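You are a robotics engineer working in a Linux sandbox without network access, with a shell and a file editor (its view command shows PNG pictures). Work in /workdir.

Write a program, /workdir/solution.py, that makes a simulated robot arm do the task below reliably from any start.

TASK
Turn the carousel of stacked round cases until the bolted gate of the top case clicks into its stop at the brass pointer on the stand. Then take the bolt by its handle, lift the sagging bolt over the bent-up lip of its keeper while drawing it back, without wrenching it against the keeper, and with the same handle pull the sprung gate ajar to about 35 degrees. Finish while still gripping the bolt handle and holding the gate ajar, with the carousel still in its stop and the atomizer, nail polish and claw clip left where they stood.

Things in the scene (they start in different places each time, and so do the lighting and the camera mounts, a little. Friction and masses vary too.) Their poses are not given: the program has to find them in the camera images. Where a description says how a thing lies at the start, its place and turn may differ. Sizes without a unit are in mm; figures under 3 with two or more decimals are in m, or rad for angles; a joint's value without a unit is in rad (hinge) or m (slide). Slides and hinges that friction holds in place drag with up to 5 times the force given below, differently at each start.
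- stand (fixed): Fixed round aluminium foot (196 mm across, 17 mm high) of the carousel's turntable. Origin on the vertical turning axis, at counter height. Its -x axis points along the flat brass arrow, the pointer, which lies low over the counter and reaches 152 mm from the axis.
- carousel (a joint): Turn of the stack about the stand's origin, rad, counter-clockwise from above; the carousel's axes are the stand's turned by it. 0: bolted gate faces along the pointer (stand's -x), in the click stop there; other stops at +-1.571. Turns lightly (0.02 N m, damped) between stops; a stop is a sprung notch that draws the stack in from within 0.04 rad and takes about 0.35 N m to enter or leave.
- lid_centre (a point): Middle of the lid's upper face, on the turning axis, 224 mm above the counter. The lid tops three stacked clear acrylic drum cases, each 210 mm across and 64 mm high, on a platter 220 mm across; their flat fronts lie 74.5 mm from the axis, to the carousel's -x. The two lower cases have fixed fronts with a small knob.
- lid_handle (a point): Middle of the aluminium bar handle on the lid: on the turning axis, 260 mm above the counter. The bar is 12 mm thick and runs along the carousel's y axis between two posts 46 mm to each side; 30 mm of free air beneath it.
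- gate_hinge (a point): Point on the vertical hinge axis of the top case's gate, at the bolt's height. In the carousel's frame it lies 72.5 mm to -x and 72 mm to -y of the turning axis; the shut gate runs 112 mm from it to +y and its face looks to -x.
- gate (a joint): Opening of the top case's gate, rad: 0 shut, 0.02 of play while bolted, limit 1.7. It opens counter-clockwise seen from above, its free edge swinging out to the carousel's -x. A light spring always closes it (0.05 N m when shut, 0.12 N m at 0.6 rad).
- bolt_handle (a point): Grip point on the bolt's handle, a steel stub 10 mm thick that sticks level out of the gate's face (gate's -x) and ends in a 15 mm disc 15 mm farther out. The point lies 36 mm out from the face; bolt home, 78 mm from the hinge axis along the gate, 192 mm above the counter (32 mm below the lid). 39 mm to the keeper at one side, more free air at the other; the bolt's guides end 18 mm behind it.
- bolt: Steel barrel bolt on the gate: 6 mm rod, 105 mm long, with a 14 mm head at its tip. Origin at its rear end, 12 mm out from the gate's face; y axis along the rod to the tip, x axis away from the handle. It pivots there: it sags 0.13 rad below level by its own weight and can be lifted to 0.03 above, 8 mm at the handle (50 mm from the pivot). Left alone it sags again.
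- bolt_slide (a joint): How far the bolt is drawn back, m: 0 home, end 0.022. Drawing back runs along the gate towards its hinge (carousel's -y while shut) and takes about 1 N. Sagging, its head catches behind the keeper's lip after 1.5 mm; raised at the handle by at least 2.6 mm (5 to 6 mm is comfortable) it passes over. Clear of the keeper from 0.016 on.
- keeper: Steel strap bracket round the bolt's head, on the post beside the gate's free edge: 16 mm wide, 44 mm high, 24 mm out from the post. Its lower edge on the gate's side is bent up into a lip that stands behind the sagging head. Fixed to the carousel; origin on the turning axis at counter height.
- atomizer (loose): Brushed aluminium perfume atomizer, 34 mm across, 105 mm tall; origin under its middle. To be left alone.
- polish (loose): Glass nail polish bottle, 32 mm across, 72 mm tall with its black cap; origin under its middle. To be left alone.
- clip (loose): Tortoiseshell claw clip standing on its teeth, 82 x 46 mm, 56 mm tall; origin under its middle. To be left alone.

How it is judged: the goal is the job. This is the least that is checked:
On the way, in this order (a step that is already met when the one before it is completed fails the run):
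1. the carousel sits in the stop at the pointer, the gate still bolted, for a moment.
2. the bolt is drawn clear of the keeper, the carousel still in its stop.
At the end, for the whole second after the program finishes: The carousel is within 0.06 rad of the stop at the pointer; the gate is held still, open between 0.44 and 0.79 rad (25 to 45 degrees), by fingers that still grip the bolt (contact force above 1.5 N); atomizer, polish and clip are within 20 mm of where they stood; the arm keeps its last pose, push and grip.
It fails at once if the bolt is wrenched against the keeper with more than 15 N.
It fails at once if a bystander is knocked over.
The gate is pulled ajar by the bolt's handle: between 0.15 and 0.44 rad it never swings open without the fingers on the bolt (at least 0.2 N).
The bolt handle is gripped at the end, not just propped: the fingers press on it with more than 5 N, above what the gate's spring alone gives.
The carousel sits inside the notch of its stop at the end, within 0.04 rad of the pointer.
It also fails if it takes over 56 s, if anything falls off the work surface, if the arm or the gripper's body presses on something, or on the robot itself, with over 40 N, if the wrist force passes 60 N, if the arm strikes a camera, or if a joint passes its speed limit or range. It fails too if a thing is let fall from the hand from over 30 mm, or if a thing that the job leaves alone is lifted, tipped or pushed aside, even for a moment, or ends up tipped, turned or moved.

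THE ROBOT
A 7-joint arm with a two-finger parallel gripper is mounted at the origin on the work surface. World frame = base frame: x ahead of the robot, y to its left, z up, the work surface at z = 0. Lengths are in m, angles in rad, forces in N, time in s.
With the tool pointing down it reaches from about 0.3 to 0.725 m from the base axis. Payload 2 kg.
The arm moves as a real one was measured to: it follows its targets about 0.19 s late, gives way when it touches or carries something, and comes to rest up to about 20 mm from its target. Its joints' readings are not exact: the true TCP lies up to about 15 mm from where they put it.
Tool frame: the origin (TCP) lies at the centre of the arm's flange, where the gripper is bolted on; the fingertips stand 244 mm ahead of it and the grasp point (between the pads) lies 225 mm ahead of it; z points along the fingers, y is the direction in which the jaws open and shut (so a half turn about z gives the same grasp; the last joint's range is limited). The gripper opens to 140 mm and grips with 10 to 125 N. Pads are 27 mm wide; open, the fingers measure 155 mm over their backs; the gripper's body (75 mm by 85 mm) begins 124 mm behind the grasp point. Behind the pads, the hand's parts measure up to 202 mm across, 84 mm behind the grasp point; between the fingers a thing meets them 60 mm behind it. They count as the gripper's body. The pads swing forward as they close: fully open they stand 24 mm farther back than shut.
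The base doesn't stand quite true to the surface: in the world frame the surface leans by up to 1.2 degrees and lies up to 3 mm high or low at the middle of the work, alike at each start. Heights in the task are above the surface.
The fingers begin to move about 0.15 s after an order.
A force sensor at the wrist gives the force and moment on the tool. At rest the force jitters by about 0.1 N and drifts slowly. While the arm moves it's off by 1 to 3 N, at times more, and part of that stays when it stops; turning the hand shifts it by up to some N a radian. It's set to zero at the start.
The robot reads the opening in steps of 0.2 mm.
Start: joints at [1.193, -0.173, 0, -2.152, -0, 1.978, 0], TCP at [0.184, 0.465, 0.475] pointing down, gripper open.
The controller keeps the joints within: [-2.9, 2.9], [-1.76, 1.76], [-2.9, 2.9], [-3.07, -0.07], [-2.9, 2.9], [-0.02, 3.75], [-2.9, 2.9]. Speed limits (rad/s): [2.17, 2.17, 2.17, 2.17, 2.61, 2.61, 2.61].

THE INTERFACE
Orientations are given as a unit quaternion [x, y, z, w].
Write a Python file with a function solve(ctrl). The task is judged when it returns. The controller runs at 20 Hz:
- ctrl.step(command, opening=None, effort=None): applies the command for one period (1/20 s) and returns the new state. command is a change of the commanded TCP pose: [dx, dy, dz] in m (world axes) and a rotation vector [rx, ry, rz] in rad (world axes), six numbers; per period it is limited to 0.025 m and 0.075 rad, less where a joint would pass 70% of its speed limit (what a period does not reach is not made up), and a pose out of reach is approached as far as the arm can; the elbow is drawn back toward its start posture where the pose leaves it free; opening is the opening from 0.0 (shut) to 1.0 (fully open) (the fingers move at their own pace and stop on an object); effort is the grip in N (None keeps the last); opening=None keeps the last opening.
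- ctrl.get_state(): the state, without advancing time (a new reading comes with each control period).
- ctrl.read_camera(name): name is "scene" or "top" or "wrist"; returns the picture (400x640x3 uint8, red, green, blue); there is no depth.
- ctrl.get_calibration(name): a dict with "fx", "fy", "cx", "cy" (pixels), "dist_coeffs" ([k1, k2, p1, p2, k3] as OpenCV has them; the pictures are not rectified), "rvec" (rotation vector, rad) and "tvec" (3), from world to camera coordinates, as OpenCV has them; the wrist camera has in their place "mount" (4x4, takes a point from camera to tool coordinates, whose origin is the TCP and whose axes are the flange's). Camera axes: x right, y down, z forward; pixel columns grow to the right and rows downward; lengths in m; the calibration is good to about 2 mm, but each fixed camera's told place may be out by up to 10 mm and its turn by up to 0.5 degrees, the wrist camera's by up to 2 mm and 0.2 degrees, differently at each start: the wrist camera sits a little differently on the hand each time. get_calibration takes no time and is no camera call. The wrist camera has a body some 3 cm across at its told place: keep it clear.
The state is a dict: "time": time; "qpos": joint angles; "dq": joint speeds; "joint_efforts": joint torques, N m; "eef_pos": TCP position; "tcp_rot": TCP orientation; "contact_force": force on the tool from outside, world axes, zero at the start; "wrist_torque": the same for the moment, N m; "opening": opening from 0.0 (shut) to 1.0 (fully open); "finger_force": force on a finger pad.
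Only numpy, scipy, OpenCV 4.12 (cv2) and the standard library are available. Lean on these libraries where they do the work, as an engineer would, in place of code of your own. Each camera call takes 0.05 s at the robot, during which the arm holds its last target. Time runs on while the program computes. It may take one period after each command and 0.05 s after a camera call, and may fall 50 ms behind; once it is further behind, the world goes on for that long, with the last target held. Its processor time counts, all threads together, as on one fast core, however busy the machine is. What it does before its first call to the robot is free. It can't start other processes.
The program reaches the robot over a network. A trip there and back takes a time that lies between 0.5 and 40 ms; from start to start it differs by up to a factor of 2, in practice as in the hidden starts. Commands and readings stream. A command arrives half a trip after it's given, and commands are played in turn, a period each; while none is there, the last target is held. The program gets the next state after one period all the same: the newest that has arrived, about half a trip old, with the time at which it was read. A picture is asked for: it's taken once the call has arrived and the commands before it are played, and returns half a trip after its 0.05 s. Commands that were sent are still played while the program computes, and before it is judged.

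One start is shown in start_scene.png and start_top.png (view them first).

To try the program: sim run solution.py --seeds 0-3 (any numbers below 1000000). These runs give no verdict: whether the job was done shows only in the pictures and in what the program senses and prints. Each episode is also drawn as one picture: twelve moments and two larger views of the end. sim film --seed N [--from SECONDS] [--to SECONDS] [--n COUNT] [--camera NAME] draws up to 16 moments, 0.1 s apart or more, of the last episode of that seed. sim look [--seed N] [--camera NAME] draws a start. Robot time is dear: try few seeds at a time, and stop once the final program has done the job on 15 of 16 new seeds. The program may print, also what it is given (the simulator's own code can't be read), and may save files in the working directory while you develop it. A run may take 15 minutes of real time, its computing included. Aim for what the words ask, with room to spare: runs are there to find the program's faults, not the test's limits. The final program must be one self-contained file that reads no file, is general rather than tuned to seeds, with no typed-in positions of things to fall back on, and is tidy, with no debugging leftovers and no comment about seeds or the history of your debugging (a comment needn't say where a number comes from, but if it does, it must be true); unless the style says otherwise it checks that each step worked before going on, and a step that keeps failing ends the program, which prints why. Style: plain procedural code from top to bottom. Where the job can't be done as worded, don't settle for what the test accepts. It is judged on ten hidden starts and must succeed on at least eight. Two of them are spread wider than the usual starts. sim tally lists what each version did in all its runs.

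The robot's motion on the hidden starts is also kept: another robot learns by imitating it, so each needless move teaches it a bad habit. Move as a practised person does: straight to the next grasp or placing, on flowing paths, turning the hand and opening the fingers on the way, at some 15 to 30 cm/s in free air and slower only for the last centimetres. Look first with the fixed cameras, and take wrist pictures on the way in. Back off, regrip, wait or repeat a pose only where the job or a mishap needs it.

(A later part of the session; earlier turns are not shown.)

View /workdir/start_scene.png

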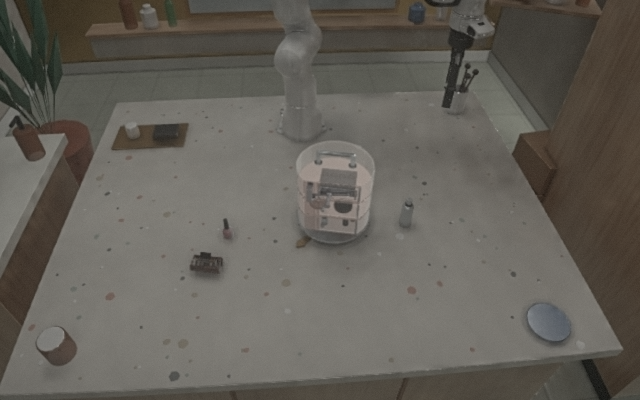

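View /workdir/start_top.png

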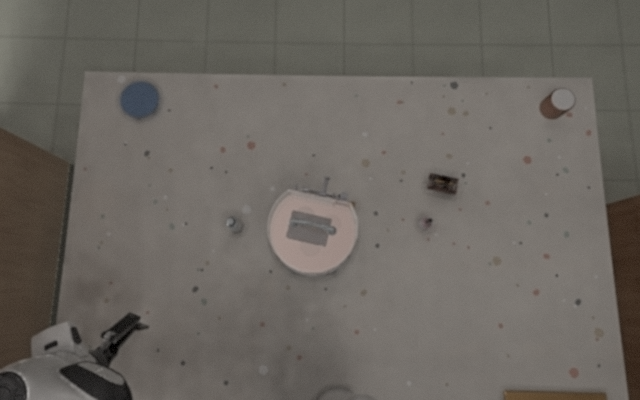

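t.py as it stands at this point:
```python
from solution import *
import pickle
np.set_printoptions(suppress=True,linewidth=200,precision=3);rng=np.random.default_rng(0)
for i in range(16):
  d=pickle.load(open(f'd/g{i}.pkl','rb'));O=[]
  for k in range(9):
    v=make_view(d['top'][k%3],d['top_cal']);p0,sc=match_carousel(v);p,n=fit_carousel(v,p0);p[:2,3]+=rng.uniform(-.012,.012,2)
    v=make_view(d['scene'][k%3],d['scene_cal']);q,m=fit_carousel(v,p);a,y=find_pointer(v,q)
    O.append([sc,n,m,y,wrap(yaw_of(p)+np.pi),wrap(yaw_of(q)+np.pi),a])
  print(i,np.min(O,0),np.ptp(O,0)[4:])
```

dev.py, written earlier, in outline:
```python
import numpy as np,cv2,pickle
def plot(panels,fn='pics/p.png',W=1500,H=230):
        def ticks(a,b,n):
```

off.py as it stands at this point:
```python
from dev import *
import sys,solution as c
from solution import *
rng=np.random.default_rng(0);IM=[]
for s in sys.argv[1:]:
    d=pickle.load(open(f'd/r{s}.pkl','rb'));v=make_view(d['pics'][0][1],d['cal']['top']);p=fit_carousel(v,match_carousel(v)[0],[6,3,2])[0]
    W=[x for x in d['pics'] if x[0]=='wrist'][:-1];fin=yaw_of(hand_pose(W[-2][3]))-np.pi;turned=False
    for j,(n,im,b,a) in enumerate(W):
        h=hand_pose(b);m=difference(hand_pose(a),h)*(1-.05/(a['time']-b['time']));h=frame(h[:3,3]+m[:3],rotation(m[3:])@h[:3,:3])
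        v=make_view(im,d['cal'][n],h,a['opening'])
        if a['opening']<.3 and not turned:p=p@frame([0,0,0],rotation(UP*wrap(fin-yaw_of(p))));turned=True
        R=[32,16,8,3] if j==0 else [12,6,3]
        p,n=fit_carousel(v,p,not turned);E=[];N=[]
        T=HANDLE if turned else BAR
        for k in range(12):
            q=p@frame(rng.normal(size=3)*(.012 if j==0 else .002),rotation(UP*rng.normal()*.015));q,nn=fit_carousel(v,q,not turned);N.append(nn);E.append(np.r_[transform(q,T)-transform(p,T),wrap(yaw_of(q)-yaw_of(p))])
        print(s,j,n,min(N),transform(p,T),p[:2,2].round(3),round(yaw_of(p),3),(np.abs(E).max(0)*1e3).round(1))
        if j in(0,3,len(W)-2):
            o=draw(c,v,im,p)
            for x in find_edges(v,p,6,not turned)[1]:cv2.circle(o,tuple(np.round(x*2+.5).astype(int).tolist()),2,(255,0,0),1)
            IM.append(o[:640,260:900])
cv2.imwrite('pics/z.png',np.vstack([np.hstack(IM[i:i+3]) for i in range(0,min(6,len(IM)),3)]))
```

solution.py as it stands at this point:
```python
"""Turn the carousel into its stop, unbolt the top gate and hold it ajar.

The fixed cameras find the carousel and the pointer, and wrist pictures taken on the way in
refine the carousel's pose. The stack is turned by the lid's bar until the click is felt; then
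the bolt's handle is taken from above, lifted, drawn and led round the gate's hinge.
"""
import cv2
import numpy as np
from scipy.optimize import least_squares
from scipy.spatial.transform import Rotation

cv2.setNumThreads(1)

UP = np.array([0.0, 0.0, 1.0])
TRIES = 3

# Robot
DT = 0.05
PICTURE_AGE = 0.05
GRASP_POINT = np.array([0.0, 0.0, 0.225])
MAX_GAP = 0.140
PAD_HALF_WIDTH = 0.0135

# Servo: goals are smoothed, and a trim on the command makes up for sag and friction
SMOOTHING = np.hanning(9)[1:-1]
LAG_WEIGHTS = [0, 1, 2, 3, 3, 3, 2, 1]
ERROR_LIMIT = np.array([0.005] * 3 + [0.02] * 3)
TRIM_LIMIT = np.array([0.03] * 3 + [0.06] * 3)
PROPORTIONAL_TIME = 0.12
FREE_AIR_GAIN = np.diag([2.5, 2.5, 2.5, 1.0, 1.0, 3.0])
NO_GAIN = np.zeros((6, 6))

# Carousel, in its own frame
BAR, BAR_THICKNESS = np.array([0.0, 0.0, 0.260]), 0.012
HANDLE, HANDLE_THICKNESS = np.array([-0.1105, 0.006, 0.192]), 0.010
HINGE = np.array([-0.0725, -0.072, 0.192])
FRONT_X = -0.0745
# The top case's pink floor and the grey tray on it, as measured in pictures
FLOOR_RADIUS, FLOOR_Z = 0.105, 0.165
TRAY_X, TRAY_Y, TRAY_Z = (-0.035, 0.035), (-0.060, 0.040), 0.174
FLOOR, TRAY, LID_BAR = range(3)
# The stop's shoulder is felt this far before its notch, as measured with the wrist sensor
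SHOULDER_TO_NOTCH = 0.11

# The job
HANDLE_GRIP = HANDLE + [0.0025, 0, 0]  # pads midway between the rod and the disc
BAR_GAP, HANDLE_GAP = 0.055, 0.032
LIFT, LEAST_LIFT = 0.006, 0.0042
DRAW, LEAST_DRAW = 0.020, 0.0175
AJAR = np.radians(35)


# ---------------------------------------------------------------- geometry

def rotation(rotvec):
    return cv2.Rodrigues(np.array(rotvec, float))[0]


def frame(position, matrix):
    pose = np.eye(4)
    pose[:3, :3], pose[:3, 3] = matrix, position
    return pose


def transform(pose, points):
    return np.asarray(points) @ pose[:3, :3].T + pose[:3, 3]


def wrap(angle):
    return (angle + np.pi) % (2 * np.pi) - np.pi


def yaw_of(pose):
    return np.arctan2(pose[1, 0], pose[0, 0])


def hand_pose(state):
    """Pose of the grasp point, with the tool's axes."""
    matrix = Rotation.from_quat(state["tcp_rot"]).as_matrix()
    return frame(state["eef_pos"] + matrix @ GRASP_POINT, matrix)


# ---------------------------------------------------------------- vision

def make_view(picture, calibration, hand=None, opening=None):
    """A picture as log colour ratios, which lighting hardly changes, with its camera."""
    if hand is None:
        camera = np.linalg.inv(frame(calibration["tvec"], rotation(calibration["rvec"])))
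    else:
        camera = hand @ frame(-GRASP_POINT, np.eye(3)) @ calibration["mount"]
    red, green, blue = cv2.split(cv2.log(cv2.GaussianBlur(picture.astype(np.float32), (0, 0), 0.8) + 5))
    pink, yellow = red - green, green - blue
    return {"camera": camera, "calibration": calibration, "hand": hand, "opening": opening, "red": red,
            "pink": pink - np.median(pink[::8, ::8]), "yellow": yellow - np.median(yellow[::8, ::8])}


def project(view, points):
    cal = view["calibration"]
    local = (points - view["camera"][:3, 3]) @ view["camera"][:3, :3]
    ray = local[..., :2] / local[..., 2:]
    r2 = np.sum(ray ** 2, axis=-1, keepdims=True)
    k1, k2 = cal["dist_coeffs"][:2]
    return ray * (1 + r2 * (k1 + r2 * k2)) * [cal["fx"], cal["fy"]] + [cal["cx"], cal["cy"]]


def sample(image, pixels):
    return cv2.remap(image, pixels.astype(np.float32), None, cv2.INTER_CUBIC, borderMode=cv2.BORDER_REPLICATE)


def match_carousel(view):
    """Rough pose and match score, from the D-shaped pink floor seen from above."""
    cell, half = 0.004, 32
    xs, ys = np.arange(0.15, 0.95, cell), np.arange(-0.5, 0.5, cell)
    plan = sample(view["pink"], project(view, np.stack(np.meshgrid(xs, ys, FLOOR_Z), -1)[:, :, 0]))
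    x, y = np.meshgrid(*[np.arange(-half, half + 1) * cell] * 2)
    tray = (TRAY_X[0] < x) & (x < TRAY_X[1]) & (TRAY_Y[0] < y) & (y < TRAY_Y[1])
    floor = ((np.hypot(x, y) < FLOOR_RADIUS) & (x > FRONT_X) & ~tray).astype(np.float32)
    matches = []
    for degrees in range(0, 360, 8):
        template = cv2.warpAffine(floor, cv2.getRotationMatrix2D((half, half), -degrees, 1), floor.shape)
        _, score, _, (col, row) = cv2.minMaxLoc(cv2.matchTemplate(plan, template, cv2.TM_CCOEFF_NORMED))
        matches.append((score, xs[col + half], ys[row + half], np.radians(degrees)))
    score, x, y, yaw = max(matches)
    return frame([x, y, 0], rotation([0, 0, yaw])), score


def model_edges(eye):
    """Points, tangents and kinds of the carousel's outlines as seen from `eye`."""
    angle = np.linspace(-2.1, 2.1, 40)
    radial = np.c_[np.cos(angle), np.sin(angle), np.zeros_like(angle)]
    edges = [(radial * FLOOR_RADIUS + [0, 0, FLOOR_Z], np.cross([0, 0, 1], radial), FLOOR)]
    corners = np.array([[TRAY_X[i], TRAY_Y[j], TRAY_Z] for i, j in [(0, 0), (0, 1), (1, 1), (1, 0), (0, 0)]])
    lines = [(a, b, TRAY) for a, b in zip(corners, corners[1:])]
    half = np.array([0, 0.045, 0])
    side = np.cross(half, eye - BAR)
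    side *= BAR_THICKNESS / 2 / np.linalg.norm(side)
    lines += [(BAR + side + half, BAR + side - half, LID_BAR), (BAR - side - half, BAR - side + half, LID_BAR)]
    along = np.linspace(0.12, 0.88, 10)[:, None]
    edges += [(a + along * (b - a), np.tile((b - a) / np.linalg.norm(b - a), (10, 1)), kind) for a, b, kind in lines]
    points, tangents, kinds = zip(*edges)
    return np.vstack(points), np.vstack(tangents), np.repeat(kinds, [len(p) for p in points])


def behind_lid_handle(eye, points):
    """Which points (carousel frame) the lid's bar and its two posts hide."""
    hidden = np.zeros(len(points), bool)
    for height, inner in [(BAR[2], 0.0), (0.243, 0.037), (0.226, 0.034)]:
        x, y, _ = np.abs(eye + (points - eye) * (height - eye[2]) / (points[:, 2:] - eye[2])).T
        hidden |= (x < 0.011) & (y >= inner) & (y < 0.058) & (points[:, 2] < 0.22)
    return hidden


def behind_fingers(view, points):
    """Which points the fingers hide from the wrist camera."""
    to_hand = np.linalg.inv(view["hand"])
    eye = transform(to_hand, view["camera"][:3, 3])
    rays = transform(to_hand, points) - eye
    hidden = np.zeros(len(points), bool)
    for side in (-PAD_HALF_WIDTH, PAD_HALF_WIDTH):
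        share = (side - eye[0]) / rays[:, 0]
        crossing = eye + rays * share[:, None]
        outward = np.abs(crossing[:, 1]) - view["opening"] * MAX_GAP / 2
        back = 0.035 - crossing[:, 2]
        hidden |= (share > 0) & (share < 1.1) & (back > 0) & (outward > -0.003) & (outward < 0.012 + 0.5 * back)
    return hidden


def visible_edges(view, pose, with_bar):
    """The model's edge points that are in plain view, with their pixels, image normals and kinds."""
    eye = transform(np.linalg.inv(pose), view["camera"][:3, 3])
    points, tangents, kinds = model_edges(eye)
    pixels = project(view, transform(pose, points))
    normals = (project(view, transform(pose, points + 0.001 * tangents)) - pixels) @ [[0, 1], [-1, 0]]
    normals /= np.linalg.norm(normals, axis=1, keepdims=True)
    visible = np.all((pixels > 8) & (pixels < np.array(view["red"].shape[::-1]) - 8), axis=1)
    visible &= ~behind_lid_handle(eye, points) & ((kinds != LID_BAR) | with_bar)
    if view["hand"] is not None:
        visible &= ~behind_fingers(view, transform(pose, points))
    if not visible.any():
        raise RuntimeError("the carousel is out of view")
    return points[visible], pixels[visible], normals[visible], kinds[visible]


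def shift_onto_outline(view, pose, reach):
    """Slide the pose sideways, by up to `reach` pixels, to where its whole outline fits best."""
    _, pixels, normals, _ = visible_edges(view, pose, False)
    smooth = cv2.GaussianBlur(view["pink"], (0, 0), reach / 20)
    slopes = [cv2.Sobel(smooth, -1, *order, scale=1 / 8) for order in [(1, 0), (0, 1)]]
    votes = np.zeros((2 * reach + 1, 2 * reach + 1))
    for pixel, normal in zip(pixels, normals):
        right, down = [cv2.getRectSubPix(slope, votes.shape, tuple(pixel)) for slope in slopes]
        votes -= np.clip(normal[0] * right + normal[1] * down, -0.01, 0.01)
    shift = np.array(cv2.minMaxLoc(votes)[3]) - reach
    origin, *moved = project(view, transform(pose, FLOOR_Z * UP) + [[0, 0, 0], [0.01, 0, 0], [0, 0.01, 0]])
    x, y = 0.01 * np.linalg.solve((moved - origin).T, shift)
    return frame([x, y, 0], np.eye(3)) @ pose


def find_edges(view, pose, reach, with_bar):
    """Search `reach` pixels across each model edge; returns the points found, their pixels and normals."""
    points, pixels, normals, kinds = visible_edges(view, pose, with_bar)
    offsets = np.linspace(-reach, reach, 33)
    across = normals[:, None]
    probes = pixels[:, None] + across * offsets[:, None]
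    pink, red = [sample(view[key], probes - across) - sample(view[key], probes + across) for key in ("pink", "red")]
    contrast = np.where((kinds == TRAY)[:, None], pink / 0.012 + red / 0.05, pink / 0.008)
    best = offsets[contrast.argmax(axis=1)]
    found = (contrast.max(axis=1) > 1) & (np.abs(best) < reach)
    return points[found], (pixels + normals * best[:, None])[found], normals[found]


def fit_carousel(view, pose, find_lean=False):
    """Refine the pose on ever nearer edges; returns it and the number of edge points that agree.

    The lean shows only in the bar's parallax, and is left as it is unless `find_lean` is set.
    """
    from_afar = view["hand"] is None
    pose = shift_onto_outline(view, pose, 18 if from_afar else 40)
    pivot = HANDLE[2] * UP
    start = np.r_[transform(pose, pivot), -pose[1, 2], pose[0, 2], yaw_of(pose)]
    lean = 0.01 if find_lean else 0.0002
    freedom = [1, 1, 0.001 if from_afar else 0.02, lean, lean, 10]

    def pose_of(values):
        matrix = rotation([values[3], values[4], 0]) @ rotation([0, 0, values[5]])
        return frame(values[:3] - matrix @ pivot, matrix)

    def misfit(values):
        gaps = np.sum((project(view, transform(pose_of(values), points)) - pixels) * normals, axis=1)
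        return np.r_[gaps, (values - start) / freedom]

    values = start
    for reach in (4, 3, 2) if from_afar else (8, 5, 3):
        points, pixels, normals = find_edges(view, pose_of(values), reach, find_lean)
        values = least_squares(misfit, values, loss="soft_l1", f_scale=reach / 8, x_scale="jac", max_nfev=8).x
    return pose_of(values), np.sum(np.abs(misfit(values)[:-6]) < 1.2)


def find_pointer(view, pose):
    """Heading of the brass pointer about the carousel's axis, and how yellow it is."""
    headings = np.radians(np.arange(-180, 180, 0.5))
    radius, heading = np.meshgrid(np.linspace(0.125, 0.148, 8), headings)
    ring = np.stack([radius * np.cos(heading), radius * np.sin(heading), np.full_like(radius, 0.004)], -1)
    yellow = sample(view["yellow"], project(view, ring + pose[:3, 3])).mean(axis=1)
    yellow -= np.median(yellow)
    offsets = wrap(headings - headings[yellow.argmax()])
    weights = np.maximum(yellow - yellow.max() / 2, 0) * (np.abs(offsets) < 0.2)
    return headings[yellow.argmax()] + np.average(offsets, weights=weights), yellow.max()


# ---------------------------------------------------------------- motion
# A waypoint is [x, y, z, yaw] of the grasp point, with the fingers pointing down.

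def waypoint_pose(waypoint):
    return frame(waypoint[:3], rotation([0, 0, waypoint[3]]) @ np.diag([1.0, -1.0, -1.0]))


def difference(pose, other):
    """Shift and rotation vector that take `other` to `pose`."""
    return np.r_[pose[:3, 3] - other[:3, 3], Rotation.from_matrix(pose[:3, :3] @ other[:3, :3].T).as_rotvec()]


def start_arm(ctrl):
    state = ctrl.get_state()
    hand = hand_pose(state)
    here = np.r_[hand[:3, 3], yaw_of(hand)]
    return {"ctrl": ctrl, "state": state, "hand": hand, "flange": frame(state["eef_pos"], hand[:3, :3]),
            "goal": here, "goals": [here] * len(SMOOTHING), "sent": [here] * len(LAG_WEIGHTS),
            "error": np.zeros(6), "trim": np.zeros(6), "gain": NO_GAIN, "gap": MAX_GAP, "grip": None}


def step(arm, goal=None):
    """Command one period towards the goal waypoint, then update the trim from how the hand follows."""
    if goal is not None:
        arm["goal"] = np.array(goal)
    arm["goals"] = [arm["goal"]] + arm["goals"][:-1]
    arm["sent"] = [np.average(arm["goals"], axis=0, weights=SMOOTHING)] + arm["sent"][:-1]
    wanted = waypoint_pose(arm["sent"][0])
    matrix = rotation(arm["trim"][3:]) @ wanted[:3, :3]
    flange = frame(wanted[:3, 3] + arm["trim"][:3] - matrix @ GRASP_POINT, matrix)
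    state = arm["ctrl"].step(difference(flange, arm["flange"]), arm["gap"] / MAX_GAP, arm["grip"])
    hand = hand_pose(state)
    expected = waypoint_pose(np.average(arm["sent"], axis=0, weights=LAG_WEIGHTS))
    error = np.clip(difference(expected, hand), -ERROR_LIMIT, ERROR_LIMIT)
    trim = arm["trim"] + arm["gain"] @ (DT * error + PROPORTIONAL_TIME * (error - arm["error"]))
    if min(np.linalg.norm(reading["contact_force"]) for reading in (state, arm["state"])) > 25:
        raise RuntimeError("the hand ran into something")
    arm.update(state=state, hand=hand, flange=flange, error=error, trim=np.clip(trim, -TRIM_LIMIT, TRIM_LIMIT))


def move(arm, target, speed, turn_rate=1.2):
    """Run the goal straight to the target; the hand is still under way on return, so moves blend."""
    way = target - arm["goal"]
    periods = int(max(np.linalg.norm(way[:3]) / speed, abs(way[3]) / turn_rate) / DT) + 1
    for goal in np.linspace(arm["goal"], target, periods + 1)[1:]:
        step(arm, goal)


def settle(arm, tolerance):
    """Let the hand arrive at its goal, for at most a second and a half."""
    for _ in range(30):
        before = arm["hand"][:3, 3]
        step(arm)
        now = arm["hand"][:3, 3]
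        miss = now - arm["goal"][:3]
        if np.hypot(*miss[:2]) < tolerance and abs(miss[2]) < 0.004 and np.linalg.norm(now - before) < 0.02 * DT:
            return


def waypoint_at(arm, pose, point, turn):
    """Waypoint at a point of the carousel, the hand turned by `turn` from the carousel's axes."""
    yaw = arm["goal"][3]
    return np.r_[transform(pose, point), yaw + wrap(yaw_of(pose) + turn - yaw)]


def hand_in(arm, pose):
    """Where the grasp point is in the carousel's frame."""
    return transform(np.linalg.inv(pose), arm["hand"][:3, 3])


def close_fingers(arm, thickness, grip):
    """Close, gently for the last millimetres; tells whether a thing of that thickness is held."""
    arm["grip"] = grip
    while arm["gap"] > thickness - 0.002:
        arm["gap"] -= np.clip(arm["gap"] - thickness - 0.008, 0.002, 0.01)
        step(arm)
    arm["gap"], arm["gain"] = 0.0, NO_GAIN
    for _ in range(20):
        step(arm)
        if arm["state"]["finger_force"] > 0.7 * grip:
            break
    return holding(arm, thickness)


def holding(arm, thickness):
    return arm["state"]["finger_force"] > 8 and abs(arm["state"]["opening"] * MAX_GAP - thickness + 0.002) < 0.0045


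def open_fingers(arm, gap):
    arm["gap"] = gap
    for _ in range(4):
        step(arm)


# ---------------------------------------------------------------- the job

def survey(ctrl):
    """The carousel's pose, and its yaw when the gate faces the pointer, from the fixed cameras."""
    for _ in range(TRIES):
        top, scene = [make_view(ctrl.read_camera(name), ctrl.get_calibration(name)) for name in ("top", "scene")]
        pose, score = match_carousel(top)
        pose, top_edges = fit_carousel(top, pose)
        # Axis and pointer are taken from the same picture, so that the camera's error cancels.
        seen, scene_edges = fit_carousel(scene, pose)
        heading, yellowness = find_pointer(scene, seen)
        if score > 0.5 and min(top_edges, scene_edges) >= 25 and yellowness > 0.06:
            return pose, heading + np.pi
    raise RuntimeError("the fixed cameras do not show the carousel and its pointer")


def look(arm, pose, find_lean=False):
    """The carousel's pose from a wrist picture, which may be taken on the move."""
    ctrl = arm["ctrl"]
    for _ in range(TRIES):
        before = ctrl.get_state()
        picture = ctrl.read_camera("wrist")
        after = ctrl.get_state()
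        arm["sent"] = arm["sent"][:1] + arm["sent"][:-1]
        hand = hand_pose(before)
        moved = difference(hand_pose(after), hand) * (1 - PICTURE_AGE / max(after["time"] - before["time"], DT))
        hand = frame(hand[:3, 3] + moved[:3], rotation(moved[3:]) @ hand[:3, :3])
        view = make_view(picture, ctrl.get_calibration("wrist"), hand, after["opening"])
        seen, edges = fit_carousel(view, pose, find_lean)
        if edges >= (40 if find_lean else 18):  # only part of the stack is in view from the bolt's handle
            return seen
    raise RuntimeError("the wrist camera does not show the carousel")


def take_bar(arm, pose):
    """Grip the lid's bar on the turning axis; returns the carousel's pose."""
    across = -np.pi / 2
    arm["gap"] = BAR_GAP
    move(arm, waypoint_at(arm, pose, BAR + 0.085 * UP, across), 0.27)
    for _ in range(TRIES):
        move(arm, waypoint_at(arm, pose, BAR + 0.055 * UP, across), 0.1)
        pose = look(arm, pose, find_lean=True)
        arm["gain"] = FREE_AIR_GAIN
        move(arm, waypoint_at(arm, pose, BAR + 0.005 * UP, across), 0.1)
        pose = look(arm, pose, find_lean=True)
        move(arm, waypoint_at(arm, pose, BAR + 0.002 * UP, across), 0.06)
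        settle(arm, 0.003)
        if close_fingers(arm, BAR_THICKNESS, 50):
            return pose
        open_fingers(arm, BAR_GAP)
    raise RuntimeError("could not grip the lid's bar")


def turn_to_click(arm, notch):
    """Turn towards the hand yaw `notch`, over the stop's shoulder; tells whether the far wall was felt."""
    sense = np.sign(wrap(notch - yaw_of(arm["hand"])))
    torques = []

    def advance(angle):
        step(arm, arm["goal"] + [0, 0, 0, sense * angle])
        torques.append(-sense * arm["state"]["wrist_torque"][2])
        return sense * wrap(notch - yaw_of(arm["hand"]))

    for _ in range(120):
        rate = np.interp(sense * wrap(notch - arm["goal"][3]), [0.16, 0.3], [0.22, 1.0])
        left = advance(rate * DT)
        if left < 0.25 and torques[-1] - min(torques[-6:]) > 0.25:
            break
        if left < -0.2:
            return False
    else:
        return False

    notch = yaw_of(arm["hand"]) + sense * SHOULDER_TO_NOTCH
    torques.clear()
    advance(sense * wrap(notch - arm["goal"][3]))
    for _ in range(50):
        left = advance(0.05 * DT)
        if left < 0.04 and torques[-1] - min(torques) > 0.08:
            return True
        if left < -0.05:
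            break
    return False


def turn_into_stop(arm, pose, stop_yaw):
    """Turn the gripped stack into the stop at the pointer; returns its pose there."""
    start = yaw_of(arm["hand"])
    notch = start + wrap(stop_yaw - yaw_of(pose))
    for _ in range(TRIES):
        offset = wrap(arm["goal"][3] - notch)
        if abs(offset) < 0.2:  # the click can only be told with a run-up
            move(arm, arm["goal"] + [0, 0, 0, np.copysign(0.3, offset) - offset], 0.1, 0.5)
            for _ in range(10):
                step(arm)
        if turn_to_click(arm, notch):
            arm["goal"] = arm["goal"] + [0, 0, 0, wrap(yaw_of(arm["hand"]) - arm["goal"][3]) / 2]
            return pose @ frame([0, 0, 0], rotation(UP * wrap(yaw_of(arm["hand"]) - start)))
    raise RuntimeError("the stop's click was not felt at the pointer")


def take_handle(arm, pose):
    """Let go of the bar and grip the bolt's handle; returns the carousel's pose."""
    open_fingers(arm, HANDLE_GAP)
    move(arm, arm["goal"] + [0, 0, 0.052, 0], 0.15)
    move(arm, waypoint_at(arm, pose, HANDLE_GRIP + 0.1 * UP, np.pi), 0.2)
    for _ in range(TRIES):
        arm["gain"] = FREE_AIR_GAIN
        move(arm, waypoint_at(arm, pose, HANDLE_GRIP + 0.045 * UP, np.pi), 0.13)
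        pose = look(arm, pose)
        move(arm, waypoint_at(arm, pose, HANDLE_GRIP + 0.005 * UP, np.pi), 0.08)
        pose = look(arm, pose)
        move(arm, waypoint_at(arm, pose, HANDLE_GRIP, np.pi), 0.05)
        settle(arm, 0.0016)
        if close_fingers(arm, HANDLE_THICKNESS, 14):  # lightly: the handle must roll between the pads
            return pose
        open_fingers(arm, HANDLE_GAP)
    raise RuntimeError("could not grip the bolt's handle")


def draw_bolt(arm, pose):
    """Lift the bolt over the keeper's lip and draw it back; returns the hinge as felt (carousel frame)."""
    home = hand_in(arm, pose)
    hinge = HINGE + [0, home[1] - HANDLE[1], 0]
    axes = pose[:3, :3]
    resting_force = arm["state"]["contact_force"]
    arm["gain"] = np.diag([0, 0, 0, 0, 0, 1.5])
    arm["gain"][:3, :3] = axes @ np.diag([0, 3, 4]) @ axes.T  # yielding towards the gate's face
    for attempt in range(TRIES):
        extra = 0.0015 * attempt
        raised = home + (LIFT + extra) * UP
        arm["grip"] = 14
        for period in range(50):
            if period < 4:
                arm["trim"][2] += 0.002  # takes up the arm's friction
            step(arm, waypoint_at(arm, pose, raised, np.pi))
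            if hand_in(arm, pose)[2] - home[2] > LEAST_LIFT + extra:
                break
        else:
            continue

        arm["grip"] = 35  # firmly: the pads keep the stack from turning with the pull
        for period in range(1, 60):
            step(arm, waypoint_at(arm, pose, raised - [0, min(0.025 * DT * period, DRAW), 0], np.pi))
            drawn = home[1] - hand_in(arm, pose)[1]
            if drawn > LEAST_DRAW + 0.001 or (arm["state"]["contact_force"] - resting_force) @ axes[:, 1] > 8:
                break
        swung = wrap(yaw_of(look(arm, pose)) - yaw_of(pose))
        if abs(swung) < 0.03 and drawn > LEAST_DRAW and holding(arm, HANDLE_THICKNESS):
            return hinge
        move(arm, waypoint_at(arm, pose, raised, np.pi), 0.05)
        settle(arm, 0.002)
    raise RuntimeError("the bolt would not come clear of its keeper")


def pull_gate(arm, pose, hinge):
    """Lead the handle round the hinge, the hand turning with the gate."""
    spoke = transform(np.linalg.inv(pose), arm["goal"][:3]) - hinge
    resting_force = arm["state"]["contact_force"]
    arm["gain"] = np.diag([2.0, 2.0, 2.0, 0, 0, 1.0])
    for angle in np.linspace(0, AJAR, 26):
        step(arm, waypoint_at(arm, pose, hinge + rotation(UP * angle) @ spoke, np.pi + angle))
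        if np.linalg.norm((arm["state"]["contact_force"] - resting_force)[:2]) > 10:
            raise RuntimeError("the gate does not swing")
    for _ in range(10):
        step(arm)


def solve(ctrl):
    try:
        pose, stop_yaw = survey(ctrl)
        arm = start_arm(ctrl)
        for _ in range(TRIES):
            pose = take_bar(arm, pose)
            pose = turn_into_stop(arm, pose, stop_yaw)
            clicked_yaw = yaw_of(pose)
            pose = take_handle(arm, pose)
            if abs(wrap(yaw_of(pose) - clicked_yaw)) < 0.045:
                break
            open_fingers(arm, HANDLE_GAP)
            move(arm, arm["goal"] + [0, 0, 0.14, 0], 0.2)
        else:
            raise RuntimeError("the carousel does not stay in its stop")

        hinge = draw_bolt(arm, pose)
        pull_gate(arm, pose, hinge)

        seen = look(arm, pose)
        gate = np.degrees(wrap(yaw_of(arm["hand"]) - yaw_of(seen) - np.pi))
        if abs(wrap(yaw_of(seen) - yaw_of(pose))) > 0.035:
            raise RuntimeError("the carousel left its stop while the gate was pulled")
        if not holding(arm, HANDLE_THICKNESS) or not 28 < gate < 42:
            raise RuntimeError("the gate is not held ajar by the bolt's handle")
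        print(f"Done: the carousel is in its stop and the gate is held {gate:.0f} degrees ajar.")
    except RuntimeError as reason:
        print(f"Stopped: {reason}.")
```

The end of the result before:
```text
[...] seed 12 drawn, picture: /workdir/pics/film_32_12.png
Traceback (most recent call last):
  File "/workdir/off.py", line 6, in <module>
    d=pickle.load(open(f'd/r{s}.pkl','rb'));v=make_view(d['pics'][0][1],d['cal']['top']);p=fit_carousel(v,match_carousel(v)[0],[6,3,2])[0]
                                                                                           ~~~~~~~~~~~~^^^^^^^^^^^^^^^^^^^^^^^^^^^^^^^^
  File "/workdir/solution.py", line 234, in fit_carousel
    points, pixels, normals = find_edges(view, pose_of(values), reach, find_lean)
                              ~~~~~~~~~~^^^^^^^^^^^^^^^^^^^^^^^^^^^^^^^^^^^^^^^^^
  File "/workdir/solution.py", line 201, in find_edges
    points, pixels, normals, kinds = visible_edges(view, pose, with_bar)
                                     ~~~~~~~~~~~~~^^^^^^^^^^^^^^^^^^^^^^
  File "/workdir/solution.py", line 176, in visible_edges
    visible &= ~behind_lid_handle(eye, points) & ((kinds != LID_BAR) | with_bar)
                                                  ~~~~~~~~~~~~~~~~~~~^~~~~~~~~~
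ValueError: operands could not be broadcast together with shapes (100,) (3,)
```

```bash
cd /workdir; python3 - <<'E'
s=open('solution.py').read()
def rp(a,b):
    global s
    assert a in s,a
    s=s.replace(a,b)
rp('''def shift_onto_outline(view, pose, reach):
    """Slide the pose sideways, by up to `reach` pixels, to where its whole outline fits best."""''','''def likely_poses(view, pose, reach):
    """The pose slid sideways, by up to `reach` pixels, to the few places where its outline fits best."""''')
i=s.index("    shift = np.array(cv2.minMaxLoc");j=s.index("def find_edges")
s=s[:i]+'''    peaks = np.argwhere((votes == cv2.dilate(votes, np.ones((5, 5)))) & (votes >= votes.max() - 0.2 * np.ptp(votes)))
    shifts = np.array(sorted(peaks, key=lambda peak: -votes[tuple(peak)]))[:3, ::-1] - reach
    origin, *moved = project(view, transform(pose, FLOOR_Z * UP) + [[0, 0, 0], [0.01, 0, 0], [0, 0.01, 0]])
    return [frame([x, y, 0], np.eye(3)) @ pose for x, y in 0.01 * shifts @ np.linalg.inv(moved - origin)]


'''+s[j:]
rp("def fit_carousel(view, pose, find_lean=False):","def refine_pose(view, pose, find_lean):")
rp("    pose = shift_onto_outline(view, pose, 18 if from_afar else 40)\n","")
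rp("def find_pointer",'''def fit_carousel(view, pose, find_lean=False):
    """The best fit near the expected pose, and the number of edge points that agree with it."""
    starts = likely_poses(view, pose, 16 if view["hand"] is None else 40)
    return max((refine_pose(view, start, find_lean) for start in starts), key=lambda fit: fit[1])


def find_pointer''')
open('solution.py','w').write(s)
E
export OPENBLAS_NUM_THREADS=1; sed -i 's/,\[6,3,2\]//' off.py; python3 t.py; python3 off.py 13 0 5 6 1 11| awk '$2==0||$2==3||$2==5'
cat > y.py <<'E'
from dev import *
import sys
from solution import *
I=[]
for s in sys.argv[1:]:
    d=pickle.load(open(f'd/r{s}.pkl','rb'));v=make_view(d['pics'][0][1],d['cal']['top']);p=fit_carousel(v,match_carousel(v)[0])[0]
    W=[x for x in d['pics'] if x[0]=='wrist'][:-1];fin=yaw_of(hand_pose(W[-2][3]))-np.pi;P=[]
    for j,(n,im,b,a) in enumerate(W):
        h=hand_pose(b);m=difference(hand_pose(a),h)*(1-.05/(a['time']-b['time']));h=frame(h[:3,3]+m[:3],rotation(m[3:])@h[:3,:3])
        if j==2:p=p@frame([0,0,0],rotation(UP*wrap(fin-yaw_of(p))))
        p,n=fit_carousel(make_view(im,d['cal'][n],h,a['opening']),p,j<2);P.append(p)
    L=d['log'];f=np.array([l['finger_force'] for l in L]);on=np.where((f[1:]>9)&(f[:-1]<=9))[0]+1
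    g=lambda i,p,T:transform(np.linalg.inv(hand_pose(L[i])),transform(p,T))*1e3
    print(s,'bar y pre/post %.1f %.1f'%(g(on[0]-5,P[1],BAR)[1],g(on[0]+4,P[1],BAR)[1]),' handle %.1f %.1f %.1f'%tuple(g(on[1]+k,P[-3],HANDLE)[1] for k in(-5,0,4)),'after draw',transform(np.linalg.inv(hand_pose(W[-2][3])),transform(P[-2],HANDLE))*1e3)
    I.append(cv2.resize(W[-2][1][170:290,140:400],None,fx=2.4,fy=2.4,interpolation=2))
cv2.imwrite('pics/z.png',np.vstack([np.hstack(I[i:i+3]) for i in range(0,len(I)-2,3)])[...,::-1])
E
python3 y.py 1 4 8 9 11 12 0 7 13 5
```

View /workdir/pics/z.png

```text
0 [ 0.885 48.    48.     0.159 -0.348 -0.354 -1.433] [0.009 0.01  0.006]
1 [ 0.903 57.    49.     0.173 -0.382 -0.375 -1.143] [0.012 0.005 0.004]
2 [ 0.899 58.    52.     0.176 -0.119 -0.143 -1.081] [0.001 0.012 0.009]
3 [ 0.921 52.    52.     0.16  -0.123 -0.115 -0.729] [0.007 0.006 0.003]
4 [ 0.906 53.    48.     0.15  -0.39  -0.389 -1.315] [0.008 0.01  0.006]
5 [ 0.888 55.    49.     0.184 -0.833 -0.843 -1.44 ] [0.019 0.012 0.016]
6 [ 0.896 52.    57.     0.151 -0.255 -0.257 -1.473] [0.004 0.018 0.006]
7 [ 0.746 45.    48.     0.169 -0.22  -0.227 -0.96 ] [0.013 0.008 0.003]
8 [ 0.892 50.    53.     0.126  0.268  0.263 -0.858] [0.009 0.006 0.006]
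9 [ 0.934 61.    49.     0.171  0.172  0.174 -0.846] [0.013 0.034 0.006]
10 [ 0.903 50.    57.     0.136 -0.489 -0.498 -1.4  ] [0.008 0.011 0.014]
11 [ 0.924 55.    36.     0.176 -0.722 -0.729 -1.414] [0.008 0.023 0.034]
12 [ 0.907 44.    51.     0.168 -0.348 -0.339 -1.168] [0.01  0.013 0.006]
13 [ 0.883 51.    53.     0.174 -0.13  -0.152 -0.749] [0.007 0.014 0.005]
14 [ 0.902 57.    53.     0.137 -0.155 -0.156 -1.121] [0.004 0.02  0.009]
15 [ 0.858 58.    58.     0.16  -0.586 -0.641 -1.557] [0.011 0.013 0.005]
13 0 67 66 [0.5852 0.1532 0.2689] [-0.013  0.019] 2.999 [0.2 0.5 0.5 2.9]
13 3 38 38 [0.6638 0.0771 0.2012] [-0.016  0.023] 2.398 [0.1 0.1 0.1 1.9]
13 5 36 36 [0.6638 0.078  0.2024] [-0.016  0.023] 2.4 [0.1 0.1 0.3 1. ]
0 0 69 68 [0.5935 0.0525 0.2707] [-0.016  0.013] 2.783 [0.4 0.4 0.3 5. ]
0 3 39 38 [ 0.603  -0.057   0.2021] [-0.019  0.018] 1.712 [0.1 0.  0.1 0.9]
0 5 30 30 [ 0.6036 -0.0569  0.2013] [-0.019  0.018] 1.709 [0.3 0.  0.1 2.7]
5 0 62 62 [ 0.6168 -0.0309  0.2698] [-0.015  0.031] 2.311 [0.1 0.2 0.3 1.6]
5 3 39 39 [ 0.6312 -0.1373  0.2032] [-0.013  0.038] 1.727 [0.1 0.  0.1 1. ]
5 5 30 30 [ 0.6304 -0.1374  0.2028] [-0.013  0.038] 1.726 [0.2 0.1 0.3 2.3]
6 0 71 69 [0.6128 0.0424 0.2709] [-0.029  0.022] 2.875 [0.1 0.3 0.2 0.7]
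6 3 39 39 [ 0.6213 -0.066   0.2032] [-0.032  0.028] 1.695 [0.1 0.  0.1 1. ]
6 5 36 35 [ 0.6211 -0.0651  0.2043] [-0.032  0.028] 1.691 [0.1 0.  0.1 0.8]
1 0 64 49 [0.5597 0.054  0.2684] [-0.012  0.024] 2.747 [1.8 0.4 0.4 7.5]
1 3 38 38 [ 0.5971 -0.0491  0.2009] [-0.009  0.022] 2.001 [0.1 0.  0.1 1.2]
1 5 31 31 [ 0.5981 -0.0495  0.201 ] [-0.009  0.022] 2.001 [0.2 0.1 0.3 1.9]
11 0 55 53 [0.5146 0.0172 0.2671] [0.    0.001] 2.393 [0.2 0.5 0.3 3.4]
11 3 46 44 [ 0.5303 -0.0918  0.1983] [0.    0.001] 1.769 [0.1 0.  0.2 0.8]
11 5 29 29 [ 0.5312 -0.091   0.1976] [0.    0.001] 1.772 [0.2 0.1 0.1 1.9]
1 bar y pre/post -0.3 3.6  handle -0.6 2.8 2.8 after draw [ 2.7262 22.5937  5.7246]
4 bar y pre/post 0.1 -0.5  handle -0.1 1.2 1.2 after draw [ 0.528  20.2354  6.1761]
8 bar y pre/post -0.3 0.8  handle -0.2 2.1 2.1 after draw [ 2.2578 20.8985  4.5512]
9 bar y pre/post 0.4 -2.6  handle -0.1 1.4 1.3 after draw [ 1.1316 20.1635  4.8935]
11 bar y pre/post -0.2 3.1  handle 0.1 0.0 0.1 after draw [ 0.6311 19.3258  5.0971]
12 bar y pre/post -0.6 1.3  handle 0.8 1.6 1.6 after draw [ 2.9382 21.4994  5.628 ]
0 bar y pre/post -1.3 0.6  handle 0.1 0.7 0.7 after draw [ 1.0377 19.8666  5.4803]
7 bar y pre/post -0.5 1.0  handle 0.1 1.7 1.7 after draw [ 2.0146 21.3315  5.0573]
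13 bar y pre/post -0.7 -0.2  handle 0.5 0.1 0.2 after draw [ 2.1876 20.1947  5.5221]
5 bar y pre/post -0.2 0.6  handle 0.5 0.8 0.8 after draw [ 2.2882 20.3317  3.6857]
```

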